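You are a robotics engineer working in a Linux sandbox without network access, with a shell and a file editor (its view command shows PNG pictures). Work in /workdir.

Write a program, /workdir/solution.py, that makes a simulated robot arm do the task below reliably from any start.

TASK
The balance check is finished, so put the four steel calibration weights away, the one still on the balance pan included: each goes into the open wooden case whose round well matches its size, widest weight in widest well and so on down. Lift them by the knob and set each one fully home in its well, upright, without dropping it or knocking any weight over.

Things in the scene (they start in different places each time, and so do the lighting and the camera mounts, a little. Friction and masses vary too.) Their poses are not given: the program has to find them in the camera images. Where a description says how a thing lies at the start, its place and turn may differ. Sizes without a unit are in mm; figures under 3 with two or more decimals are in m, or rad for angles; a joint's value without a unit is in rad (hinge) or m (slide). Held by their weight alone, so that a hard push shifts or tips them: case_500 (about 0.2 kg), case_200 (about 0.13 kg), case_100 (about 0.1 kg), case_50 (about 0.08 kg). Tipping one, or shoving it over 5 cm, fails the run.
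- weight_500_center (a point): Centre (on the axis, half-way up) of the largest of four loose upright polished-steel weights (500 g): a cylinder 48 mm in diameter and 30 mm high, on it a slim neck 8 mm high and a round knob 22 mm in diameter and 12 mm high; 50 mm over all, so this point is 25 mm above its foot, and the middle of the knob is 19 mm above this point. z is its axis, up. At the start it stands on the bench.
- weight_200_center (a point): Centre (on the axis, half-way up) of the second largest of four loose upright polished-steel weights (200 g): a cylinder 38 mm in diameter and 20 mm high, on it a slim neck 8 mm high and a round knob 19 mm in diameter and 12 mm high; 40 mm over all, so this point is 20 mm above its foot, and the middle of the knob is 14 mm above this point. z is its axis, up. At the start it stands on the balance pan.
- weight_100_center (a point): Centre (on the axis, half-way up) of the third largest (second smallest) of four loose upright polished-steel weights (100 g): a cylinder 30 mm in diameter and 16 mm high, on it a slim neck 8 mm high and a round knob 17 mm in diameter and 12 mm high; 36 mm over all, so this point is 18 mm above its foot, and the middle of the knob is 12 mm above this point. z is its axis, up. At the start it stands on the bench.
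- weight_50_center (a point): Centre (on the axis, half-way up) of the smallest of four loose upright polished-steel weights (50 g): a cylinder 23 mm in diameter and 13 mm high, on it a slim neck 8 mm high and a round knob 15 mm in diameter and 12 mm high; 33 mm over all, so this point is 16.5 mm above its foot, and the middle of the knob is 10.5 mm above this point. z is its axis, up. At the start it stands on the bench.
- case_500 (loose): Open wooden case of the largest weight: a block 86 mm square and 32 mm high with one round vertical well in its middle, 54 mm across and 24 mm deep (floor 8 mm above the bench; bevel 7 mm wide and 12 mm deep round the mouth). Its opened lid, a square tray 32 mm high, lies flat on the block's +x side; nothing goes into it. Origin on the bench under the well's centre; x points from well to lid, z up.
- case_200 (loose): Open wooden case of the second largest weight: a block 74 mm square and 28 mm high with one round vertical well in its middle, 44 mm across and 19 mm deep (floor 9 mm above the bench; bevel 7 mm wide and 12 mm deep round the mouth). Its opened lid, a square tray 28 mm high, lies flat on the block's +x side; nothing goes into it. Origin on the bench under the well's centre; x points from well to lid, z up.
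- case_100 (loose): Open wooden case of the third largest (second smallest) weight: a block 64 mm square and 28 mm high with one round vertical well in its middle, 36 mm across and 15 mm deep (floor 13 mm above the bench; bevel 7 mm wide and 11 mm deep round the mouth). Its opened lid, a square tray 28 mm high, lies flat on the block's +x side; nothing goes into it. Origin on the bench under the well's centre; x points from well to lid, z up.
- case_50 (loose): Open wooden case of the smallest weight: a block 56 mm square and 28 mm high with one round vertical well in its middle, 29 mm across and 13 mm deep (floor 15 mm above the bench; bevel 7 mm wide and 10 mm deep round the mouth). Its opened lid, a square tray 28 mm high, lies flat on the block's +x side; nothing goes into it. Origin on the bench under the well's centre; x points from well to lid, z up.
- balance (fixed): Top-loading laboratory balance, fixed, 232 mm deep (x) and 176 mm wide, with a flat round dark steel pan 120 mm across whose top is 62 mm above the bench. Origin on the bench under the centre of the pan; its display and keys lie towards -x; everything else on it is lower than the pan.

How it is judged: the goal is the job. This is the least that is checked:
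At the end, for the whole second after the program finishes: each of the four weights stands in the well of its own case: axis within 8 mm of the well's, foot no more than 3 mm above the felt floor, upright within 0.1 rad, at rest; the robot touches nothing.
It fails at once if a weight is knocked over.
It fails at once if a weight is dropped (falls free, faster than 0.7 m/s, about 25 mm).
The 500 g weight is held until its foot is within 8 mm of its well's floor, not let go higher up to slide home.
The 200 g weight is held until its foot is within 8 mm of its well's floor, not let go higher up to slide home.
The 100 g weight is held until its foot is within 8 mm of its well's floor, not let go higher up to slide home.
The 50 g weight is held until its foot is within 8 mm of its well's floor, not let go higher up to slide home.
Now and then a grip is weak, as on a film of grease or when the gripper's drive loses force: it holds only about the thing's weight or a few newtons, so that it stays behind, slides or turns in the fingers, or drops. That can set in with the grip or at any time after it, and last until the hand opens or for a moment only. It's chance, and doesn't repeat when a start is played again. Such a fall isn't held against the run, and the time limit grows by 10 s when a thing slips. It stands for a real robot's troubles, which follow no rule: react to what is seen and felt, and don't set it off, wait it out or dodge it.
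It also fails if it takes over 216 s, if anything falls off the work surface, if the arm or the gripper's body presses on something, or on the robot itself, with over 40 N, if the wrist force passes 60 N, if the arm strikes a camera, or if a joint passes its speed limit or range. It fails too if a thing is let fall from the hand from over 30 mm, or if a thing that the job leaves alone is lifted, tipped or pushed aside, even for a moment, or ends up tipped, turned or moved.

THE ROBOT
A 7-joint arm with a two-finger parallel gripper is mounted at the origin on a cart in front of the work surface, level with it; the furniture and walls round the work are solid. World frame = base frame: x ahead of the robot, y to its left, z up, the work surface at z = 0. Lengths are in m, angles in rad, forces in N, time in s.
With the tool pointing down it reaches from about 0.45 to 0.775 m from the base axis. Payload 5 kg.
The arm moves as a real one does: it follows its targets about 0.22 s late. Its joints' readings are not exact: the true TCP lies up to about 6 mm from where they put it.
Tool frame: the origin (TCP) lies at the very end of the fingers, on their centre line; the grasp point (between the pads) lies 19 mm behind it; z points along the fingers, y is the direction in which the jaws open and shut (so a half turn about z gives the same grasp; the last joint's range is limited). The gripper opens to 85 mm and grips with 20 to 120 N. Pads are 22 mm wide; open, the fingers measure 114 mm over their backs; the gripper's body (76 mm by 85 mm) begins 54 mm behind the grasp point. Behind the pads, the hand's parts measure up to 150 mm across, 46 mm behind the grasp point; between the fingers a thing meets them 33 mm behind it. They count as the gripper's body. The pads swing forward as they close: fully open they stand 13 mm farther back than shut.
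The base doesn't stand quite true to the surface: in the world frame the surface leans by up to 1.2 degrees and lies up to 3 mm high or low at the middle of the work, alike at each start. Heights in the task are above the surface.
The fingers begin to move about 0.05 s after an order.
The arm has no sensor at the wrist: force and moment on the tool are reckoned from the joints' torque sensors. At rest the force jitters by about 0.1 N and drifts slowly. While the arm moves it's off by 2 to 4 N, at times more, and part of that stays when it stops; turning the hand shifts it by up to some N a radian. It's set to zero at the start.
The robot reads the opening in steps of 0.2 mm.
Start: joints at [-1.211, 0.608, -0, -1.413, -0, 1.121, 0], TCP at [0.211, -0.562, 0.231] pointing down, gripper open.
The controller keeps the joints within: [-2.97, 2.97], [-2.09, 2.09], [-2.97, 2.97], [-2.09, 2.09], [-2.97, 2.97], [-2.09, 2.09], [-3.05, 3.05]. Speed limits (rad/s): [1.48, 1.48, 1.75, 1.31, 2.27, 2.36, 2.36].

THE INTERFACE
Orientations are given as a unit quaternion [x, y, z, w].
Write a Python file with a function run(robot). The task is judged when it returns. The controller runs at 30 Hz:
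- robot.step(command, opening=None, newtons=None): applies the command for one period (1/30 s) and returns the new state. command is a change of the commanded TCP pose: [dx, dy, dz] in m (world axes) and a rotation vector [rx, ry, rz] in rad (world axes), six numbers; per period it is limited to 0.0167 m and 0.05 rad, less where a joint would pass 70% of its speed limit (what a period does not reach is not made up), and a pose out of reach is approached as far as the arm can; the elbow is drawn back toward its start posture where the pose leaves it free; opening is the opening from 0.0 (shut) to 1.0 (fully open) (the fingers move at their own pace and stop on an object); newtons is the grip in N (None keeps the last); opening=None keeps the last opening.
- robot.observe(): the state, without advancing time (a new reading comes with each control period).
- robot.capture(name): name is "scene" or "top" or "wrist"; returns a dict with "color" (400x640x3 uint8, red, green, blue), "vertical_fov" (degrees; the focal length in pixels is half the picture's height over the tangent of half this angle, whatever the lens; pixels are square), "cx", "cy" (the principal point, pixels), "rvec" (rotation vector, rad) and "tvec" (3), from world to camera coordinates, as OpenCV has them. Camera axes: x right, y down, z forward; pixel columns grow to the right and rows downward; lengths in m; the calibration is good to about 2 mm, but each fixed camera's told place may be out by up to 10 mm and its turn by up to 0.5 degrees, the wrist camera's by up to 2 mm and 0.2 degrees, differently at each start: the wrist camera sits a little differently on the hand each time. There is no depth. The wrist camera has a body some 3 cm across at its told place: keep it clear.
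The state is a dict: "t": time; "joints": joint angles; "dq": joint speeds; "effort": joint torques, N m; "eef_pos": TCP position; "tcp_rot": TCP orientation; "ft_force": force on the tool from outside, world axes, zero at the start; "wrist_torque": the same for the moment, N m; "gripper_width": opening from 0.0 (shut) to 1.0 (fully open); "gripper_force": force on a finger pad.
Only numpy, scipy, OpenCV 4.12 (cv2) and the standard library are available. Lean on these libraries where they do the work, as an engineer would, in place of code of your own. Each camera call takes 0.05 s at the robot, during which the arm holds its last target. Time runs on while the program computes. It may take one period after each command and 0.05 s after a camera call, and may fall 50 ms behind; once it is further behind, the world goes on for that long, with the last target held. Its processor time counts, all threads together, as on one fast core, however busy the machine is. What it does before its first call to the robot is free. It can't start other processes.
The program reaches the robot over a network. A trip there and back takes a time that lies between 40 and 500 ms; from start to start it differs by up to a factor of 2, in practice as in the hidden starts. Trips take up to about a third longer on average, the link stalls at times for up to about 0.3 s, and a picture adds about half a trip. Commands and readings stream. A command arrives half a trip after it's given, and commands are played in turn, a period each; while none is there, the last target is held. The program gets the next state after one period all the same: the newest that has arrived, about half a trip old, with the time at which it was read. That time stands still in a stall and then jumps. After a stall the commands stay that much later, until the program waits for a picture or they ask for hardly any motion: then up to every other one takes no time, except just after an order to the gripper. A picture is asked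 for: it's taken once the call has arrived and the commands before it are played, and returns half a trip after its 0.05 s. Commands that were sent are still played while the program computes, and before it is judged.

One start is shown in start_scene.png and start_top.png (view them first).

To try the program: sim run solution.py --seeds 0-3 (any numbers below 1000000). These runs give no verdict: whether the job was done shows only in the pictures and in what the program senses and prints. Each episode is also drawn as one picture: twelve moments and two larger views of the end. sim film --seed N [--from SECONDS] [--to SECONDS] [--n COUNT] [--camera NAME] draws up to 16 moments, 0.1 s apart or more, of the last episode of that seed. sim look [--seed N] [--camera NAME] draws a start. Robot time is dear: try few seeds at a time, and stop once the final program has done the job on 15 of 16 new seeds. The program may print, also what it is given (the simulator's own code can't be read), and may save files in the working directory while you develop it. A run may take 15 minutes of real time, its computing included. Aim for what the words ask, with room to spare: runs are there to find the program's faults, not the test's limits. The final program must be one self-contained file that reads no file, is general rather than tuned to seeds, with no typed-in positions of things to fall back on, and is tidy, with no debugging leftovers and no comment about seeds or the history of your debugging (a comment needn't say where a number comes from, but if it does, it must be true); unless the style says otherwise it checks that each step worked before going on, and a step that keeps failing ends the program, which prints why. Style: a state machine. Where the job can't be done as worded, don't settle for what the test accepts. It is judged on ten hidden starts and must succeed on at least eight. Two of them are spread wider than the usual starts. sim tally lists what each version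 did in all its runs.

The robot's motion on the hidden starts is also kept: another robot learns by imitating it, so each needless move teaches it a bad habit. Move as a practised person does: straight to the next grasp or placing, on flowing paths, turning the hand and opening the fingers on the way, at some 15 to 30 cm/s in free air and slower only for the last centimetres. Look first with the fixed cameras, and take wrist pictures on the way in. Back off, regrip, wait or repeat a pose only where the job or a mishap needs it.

View /workdir/start_scene.png

View /workdir/start_top.png

```bash
cd /workdir; ls -la; sim --help; nproc; python3 -V; python3 -c "import matplotlib"
```

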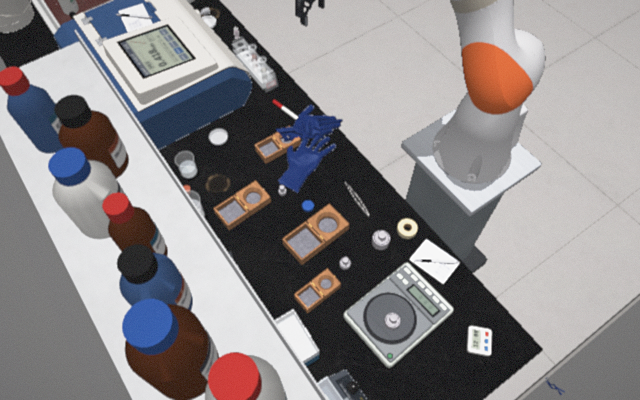

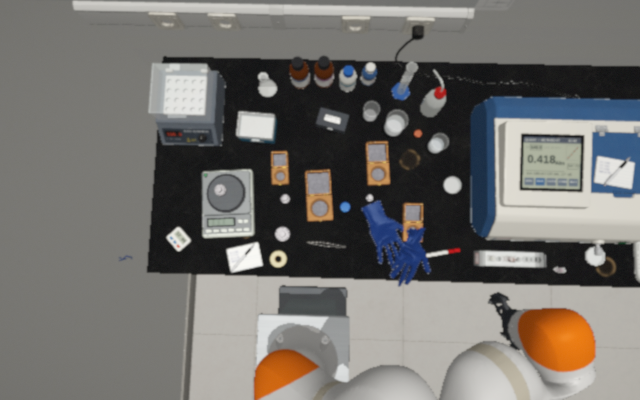

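```text
total 756
drwxr-xr-x  3 agent agent   4096 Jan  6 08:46 .
drwxr-xr-x 23 root  root    4096 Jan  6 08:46 ..
drwxr-xr-x  2 agent agent   4096 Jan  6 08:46 pics
-rw-r--r--  1 agent agent 465868 Jan  1  1970 start_scene.png
-rw-r--r--  1 agent agent 294215 Jan  1  1970 start_top.png
usage: sim [-h] {run,look,film,tally} ...

positional arguments:
  {run,look,film,tally}

options:
  -h, --help            show this help message and exit
4
Python 3.13.15
Traceback (most recent call last):
  File "<string>", line 1, in <module>
    import matplotlib
ModuleNotFoundError: No module named 'matplotlib'
```

```bash
cd /workdir; sim run --help; sim look --help; sim film --help; ls pics; for s in 0 1 2; do for c in top scene wrist; do sim look --seed $s --camera $c; done; done; ls pics
```

```text
usage: sim run [-h] [--seeds SEEDS] [--film] program

positional arguments:
  program

options:
  -h, --help     show this help message and exit
  --seeds SEEDS
  --film
usage: sim look [-h] [--seed SEED] [--camera CAMERA]

options:
  -h, --help       show this help message and exit
  --seed SEED
  --camera CAMERA
usage: sim film [-h] [--seed SEED] [--from START] [--to STOP] [--n N]
                [--camera CAMERA]

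options:
  -h, --help       show this help message and exit
  --seed SEED
  --from START
  --to STOP
  --n N
  --camera CAMERA
picture: /workdir/pics/look_1.png
picture: /workdir/pics/look_2.png
picture: /workdir/pics/look_3.png
picture: /workdir/pics/look_4.png
picture: /workdir/pics/look_5.png
picture: /workdir/pics/look_6.png
picture: /workdir/pics/look_7.png
picture: /workdir/pics/look_8.png
picture: /workdir/pics/look_9.png
look_1.png
look_2.png
look_3.png
look_4.png
look_5.png
look_6.png
look_7.png
look_8.png
look_9.png
```

```bash
cd /workdir; cat > mont.py <<'E'
import sys,cv2,numpy as np
out,n,*f=sys.argv[1:]; n=int(n)
im=[cv2.imread(x) for x in f]
print([i.shape for i in im][:3])
while len(im)%n: im.append(im[0]*0)
cv2.imwrite(out,np.vstack([np.hstack(im[i:i+n]) for i in range(0,len(im),n)]))
E
python3 mont.py m.png 3 pics/look_?.png
```

View /workdir/m.png

```text
[(400, 640, 3), (400, 640, 3), (400, 640, 3)]
```

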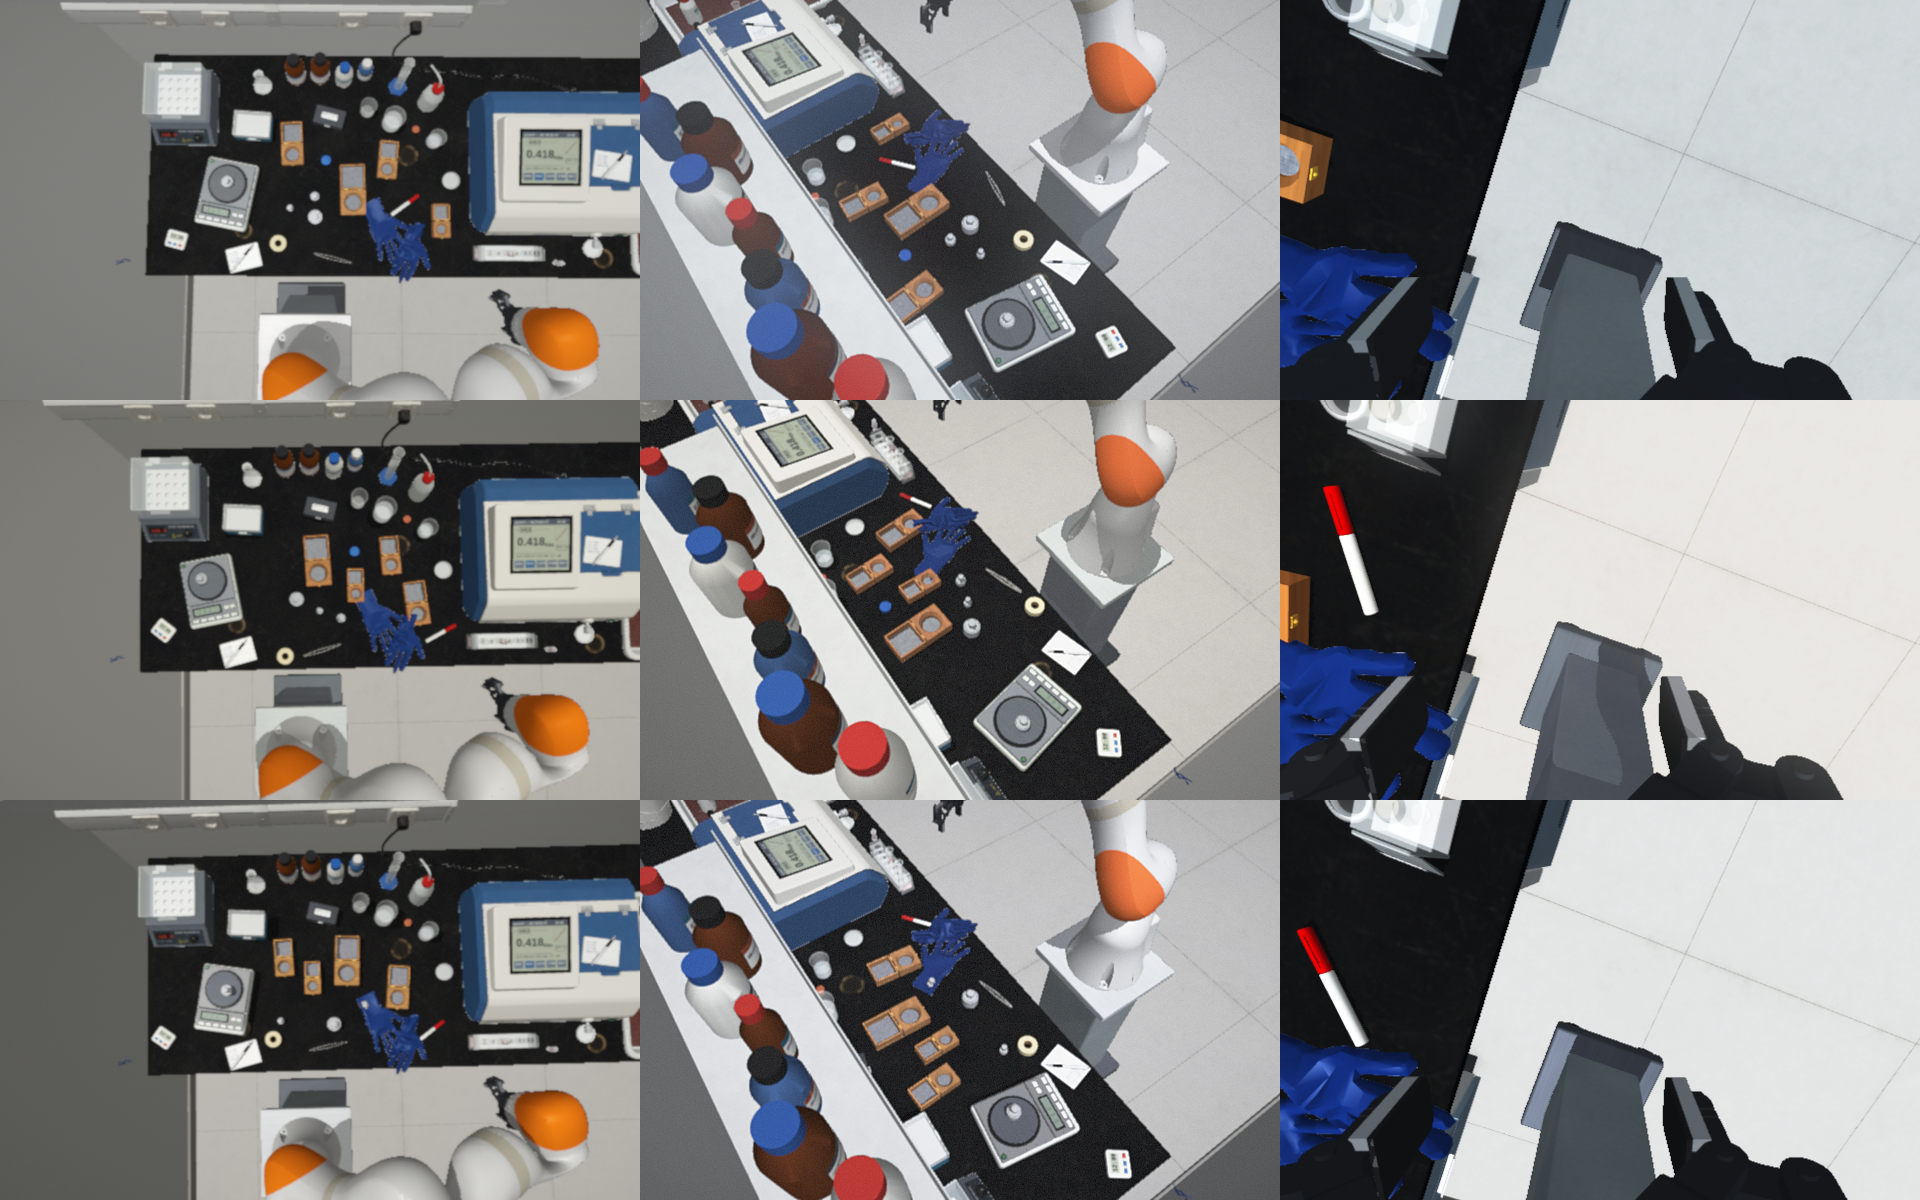

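```bash
cd /workdir; mkdir -p data; cat > grab.py <<'E'
import pickle,time,numpy as np,os
def run(robot):
    d={'state':robot.observe()}
    for c in('top','scene','wrist'):
        d[c]=robot.capture(c)
        print(c,{k:v for k,v in d[c].items() if k!='color'}, robot.observe()['t'])
    print(d['state'])
    pickle.dump(d,open('data/g_%d.pkl'%time.time_ns(),'wb'))
E
time sim run grab.py --seeds 0-3; ls data
```

```text
seed 0: ran (2.93 s)
  peaks (forces smoothed over 0.04 s; joint_speed as a share of its limit): {'wrist_N': 0.04, 'joint_speed': 0.0}
  printed:
    top {'vertical_fov': 53.88068045059308, 'cx': 324.1891643037624, 'cy': 202.33119466483214, 'rvec': array([ 2.19183855, -2.19127606,  0.08806311]), 'tvec': array([-0.06402383,  0.5431688 ,  1.35533969])} 0.375
    scene {'vertical_fov': 41.50803688299651, 'cx': 310.45313415885005, 'cy': 203.33106266304574, 'rvec': array([ 0.91197289,  2.72328769, -0.7757346 ]), 'tvec': array([ 0.45247891, -0.15621067,  1.67347468])} 0.925
    wrist {'vertical_fov': 52.6388734806129, 'cx': 316.11420498369597, 'cy': 196.72945708901932, 'rvec': array([-0.5459332 ,  2.99715454,  0.48180368]), 'tvec': array([-0.01991317,  0.5292857 ,  0.56863692])} 1.4667
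    {'t': 0.0, 'joints': array([-1.21102136e+00,  6.07788247e-01,  4.07777536e-05, -1.41319150e+00,
           -9.58119650e-08,  1.12054604e+00,  4.01578641e-05]), 'dq': array([-0.00093506, -0.00058416, -0.00052128, -0.0002234 ,  0.00044021,
            0.00074716,  0.00020196]), 'effort': array([ 4.75103148e-01, -5.87071628e+01, -2.86058712e-01,  2.37074621e+01,
           -6.28165914e-01,  4.11458182e-02,  2.29962252e-02]), 'eef_pos': array([ 0.21126302, -0.56158622,  0.23133121]), 'tcp_rot': array([ 8.22209646e-01, -5.69184766e-01,  3.40893881e-05,  9.48884215e-06]), 'ft_force': array([0., 0., 0.]), 'wrist_torque': array([-0.00275011, -0.00177888, -0.00413661]), 'gripper_force': 0.0, 'gripper_width': 0.9991686182669789}
seed 1: ran (2.45 s)
  peaks (forces smoothed over 0.04 s; joint_speed as a share of its limit): {'wrist_N': 0.04, 'joint_speed': 0.0}
  printed:
    top {'vertical_fov': 53.88068045059308, 'cx': 324.1891643037624, 'cy': 202.33119466483214, 'rvec': array([ 2.18427951, -2.22577781,  0.06440226]), 'tvec': array([-0.06721338,  0.50595301,  1.36051494])} 0.275
    scene {'vertical_fov': 41.50803688299651, 'cx': 310.45313415885005, 'cy': 203.33106266304574, 'rvec': array([ 0.85188455,  2.7613351 , -0.75483595]), 'tvec': array([ 0.49408684, -0.19184113,  1.67366634])} 0.6583
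    wrist {'vertical_fov': 52.6388734806129, 'cx': 316.11420498369597, 'cy': 196.72945708901932, 'rvec': array([-0.54593283,  2.99715467,  0.4818038 ]), 'tvec': array([-0.01991337,  0.52928607,  0.56863524])} 1.0333
    {'t': 0.0, 'joints': array([-1.21099555e+00,  6.07811895e-01,  4.79275976e-06, -1.41321719e+00,
            7.19330302e-06,  1.12061430e+00, -1.08442416e-05]), 'dq': array([-0.00081722, -0.00028491,  0.00101609,  0.0004737 ,  0.00054136,
            0.00013551,  0.00043282]), 'effort': array([ 4.78456558e-01, -5.86822102e+01, -2.74063110e-01,  2.37371653e+01,
           -6.05938497e-01,  5.07293465e-02,  2.26055353e-02]), 'eef_pos': array([ 0.21124774, -0.56155389,  0.23130777]), 'tcp_rot': array([ 8.22222194e-01, -5.69166639e-01, -1.82307639e-05, -1.82229997e-05]), 'ft_force': array([0., 0., 0.]), 'wrist_torque': array([ 0.00408205, -0.00933953,  0.0027632 ]), 'gripper_force': 0.0, 'gripper_width': 0.9991686182669789}
seed 2: ran (2.6 s)
  peaks (forces smoothed over 0.04 s; joint_speed as a share of its limit): {'wrist_N': 0.04, 'joint_speed': 0.0}
  printed:
    top {'vertical_fov': 53.88068045059308, 'cx': 324.1891643037624, 'cy': 202.33119466483214, 'rvec': array([ 2.15594472, -2.22138169,  0.08050632]), 'tvec': array([-0.05947735,  0.53082676,  1.38284256])} 0.3
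    scene {'vertical_fov': 41.50803688299651, 'cx': 310.45313415885005, 'cy': 203.33106266304574, 'rvec': array([ 0.8442458 ,  2.75593985, -0.7570634 ]), 'tvec': array([ 0.4773214 , -0.15549424,  1.66792994])} 0.7417
    wrist {'vertical_fov': 52.6388734806129, 'cx': 316.11420498369597, 'cy': 196.72945708901932, 'rvec': array([-0.54593285,  2.99715468,  0.48180403]), 'tvec': array([-0.01991255,  0.52928895,  0.5686334 ])} 1.175
    {'t': 0.0, 'joints': array([-1.21096082e+00,  6.07812778e-01,  2.13883979e-05, -1.41319391e+00,
           -2.08800676e-05,  1.12063500e+00,  6.35211331e-06]), 'dq': array([ 3.73057963e-04,  3.65988246e-05,  6.28970583e-04, -8.10856784e-04,
            4.41887387e-04, -2.75644413e-04,  1.83729559e-04]), 'effort': array([ 4.74652995e-01, -5.87051138e+01, -3.11356673e-01,  2.37071900e+01,
           -6.21329896e-01,  4.28393124e-02, -3.99390539e-03]), 'eef_pos': array([ 0.21127061, -0.56155032,  0.23131562]), 'tcp_rot': array([ 8.22234538e-01, -5.69148807e-01, -2.20309095e-05, -1.12451361e-05]), 'ft_force': array([0., 0., 0.]), 'wrist_torque': array([ 0.00102805,  0.0053634 , -0.00292111]), 'gripper_force': 0.0, 'gripper_width': 0.9991686182669789}
seed 3: ran (2.63 s)
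  peaks (forces smoothed over 0.04 s; joint_speed as a share of its limit): {'wrist_N': 0.04, 'joint_speed': 0.0}
  printed:
    top {'vertical_fov': 53.88068045059308, 'cx': 324.1891643037624, 'cy': 202.33119466483214, 'rvec': array([ 2.18587239, -2.21247496,  0.06806872]), 'tvec': array([-0.07421389,  0.52211432,  1.38401914])} 0.3083
    scene {'vertical_fov': 41.50803688299651, 'cx': 310.45313415885005, 'cy': 203.33106266304574, 'rvec': array([ 0.8516686 ,  2.74804744, -0.76326944]), 'tvec': array([ 0.47215397, -0.16046552,  1.6828531 ])} 0.75
    wrist {'vertical_fov': 52.6388734806129, 'cx': 316.11420498369597, 'cy': 196.72945708901932, 'rvec': array([-0.54593294,  2.99715482,  0.48180369]), 'tvec': array([-0.01991273,  0.52928672,  0.56863613])} 1.2
    {'t': 0.0, 'joints': array([-1.21098585e+00,  6.07808135e-01, -4.38378393e-06, -1.41319684e+00,
            4.19218063e-05,  1.12060070e+00,  1.44886278e-05]), 'dq': array([-4.75592329e-05,  1.95633313e-04, -1.29512107e-05, -6.23240857e-04,
            5.14925463e-05, -9.66429202e-04,  7.86468630e-05]), 'effort': array([ 4.99986339e-01, -5.86944582e+01, -2.98329220e-01,  2.36844020e+01,
           -6.21978617e-01,  5.73224000e-02,  2.78132397e-02]), 'eef_pos': array([ 0.21126208, -0.56156365,  0.23131735]), 'tcp_rot': array([ 8.22211303e-01, -5.69182373e-01,  4.67552407e-06, -1.81939105e-05]), 'ft_force': array([0., 0., 0.]), 'wrist_torque': array([-0.00271678, -0.00377681, -0.0057754 ]), 'gripper_force': 0.0, 'gripper_width': 0.9991686182669789}
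4 run
g_1799225351523106630.pkl
g_1799225351602284576.pkl
g_1799225351861730382.pkl
g_1799225352700583152.pkl

real	0m6.209s
user	0m0.026s
sys	0m0.008s
```

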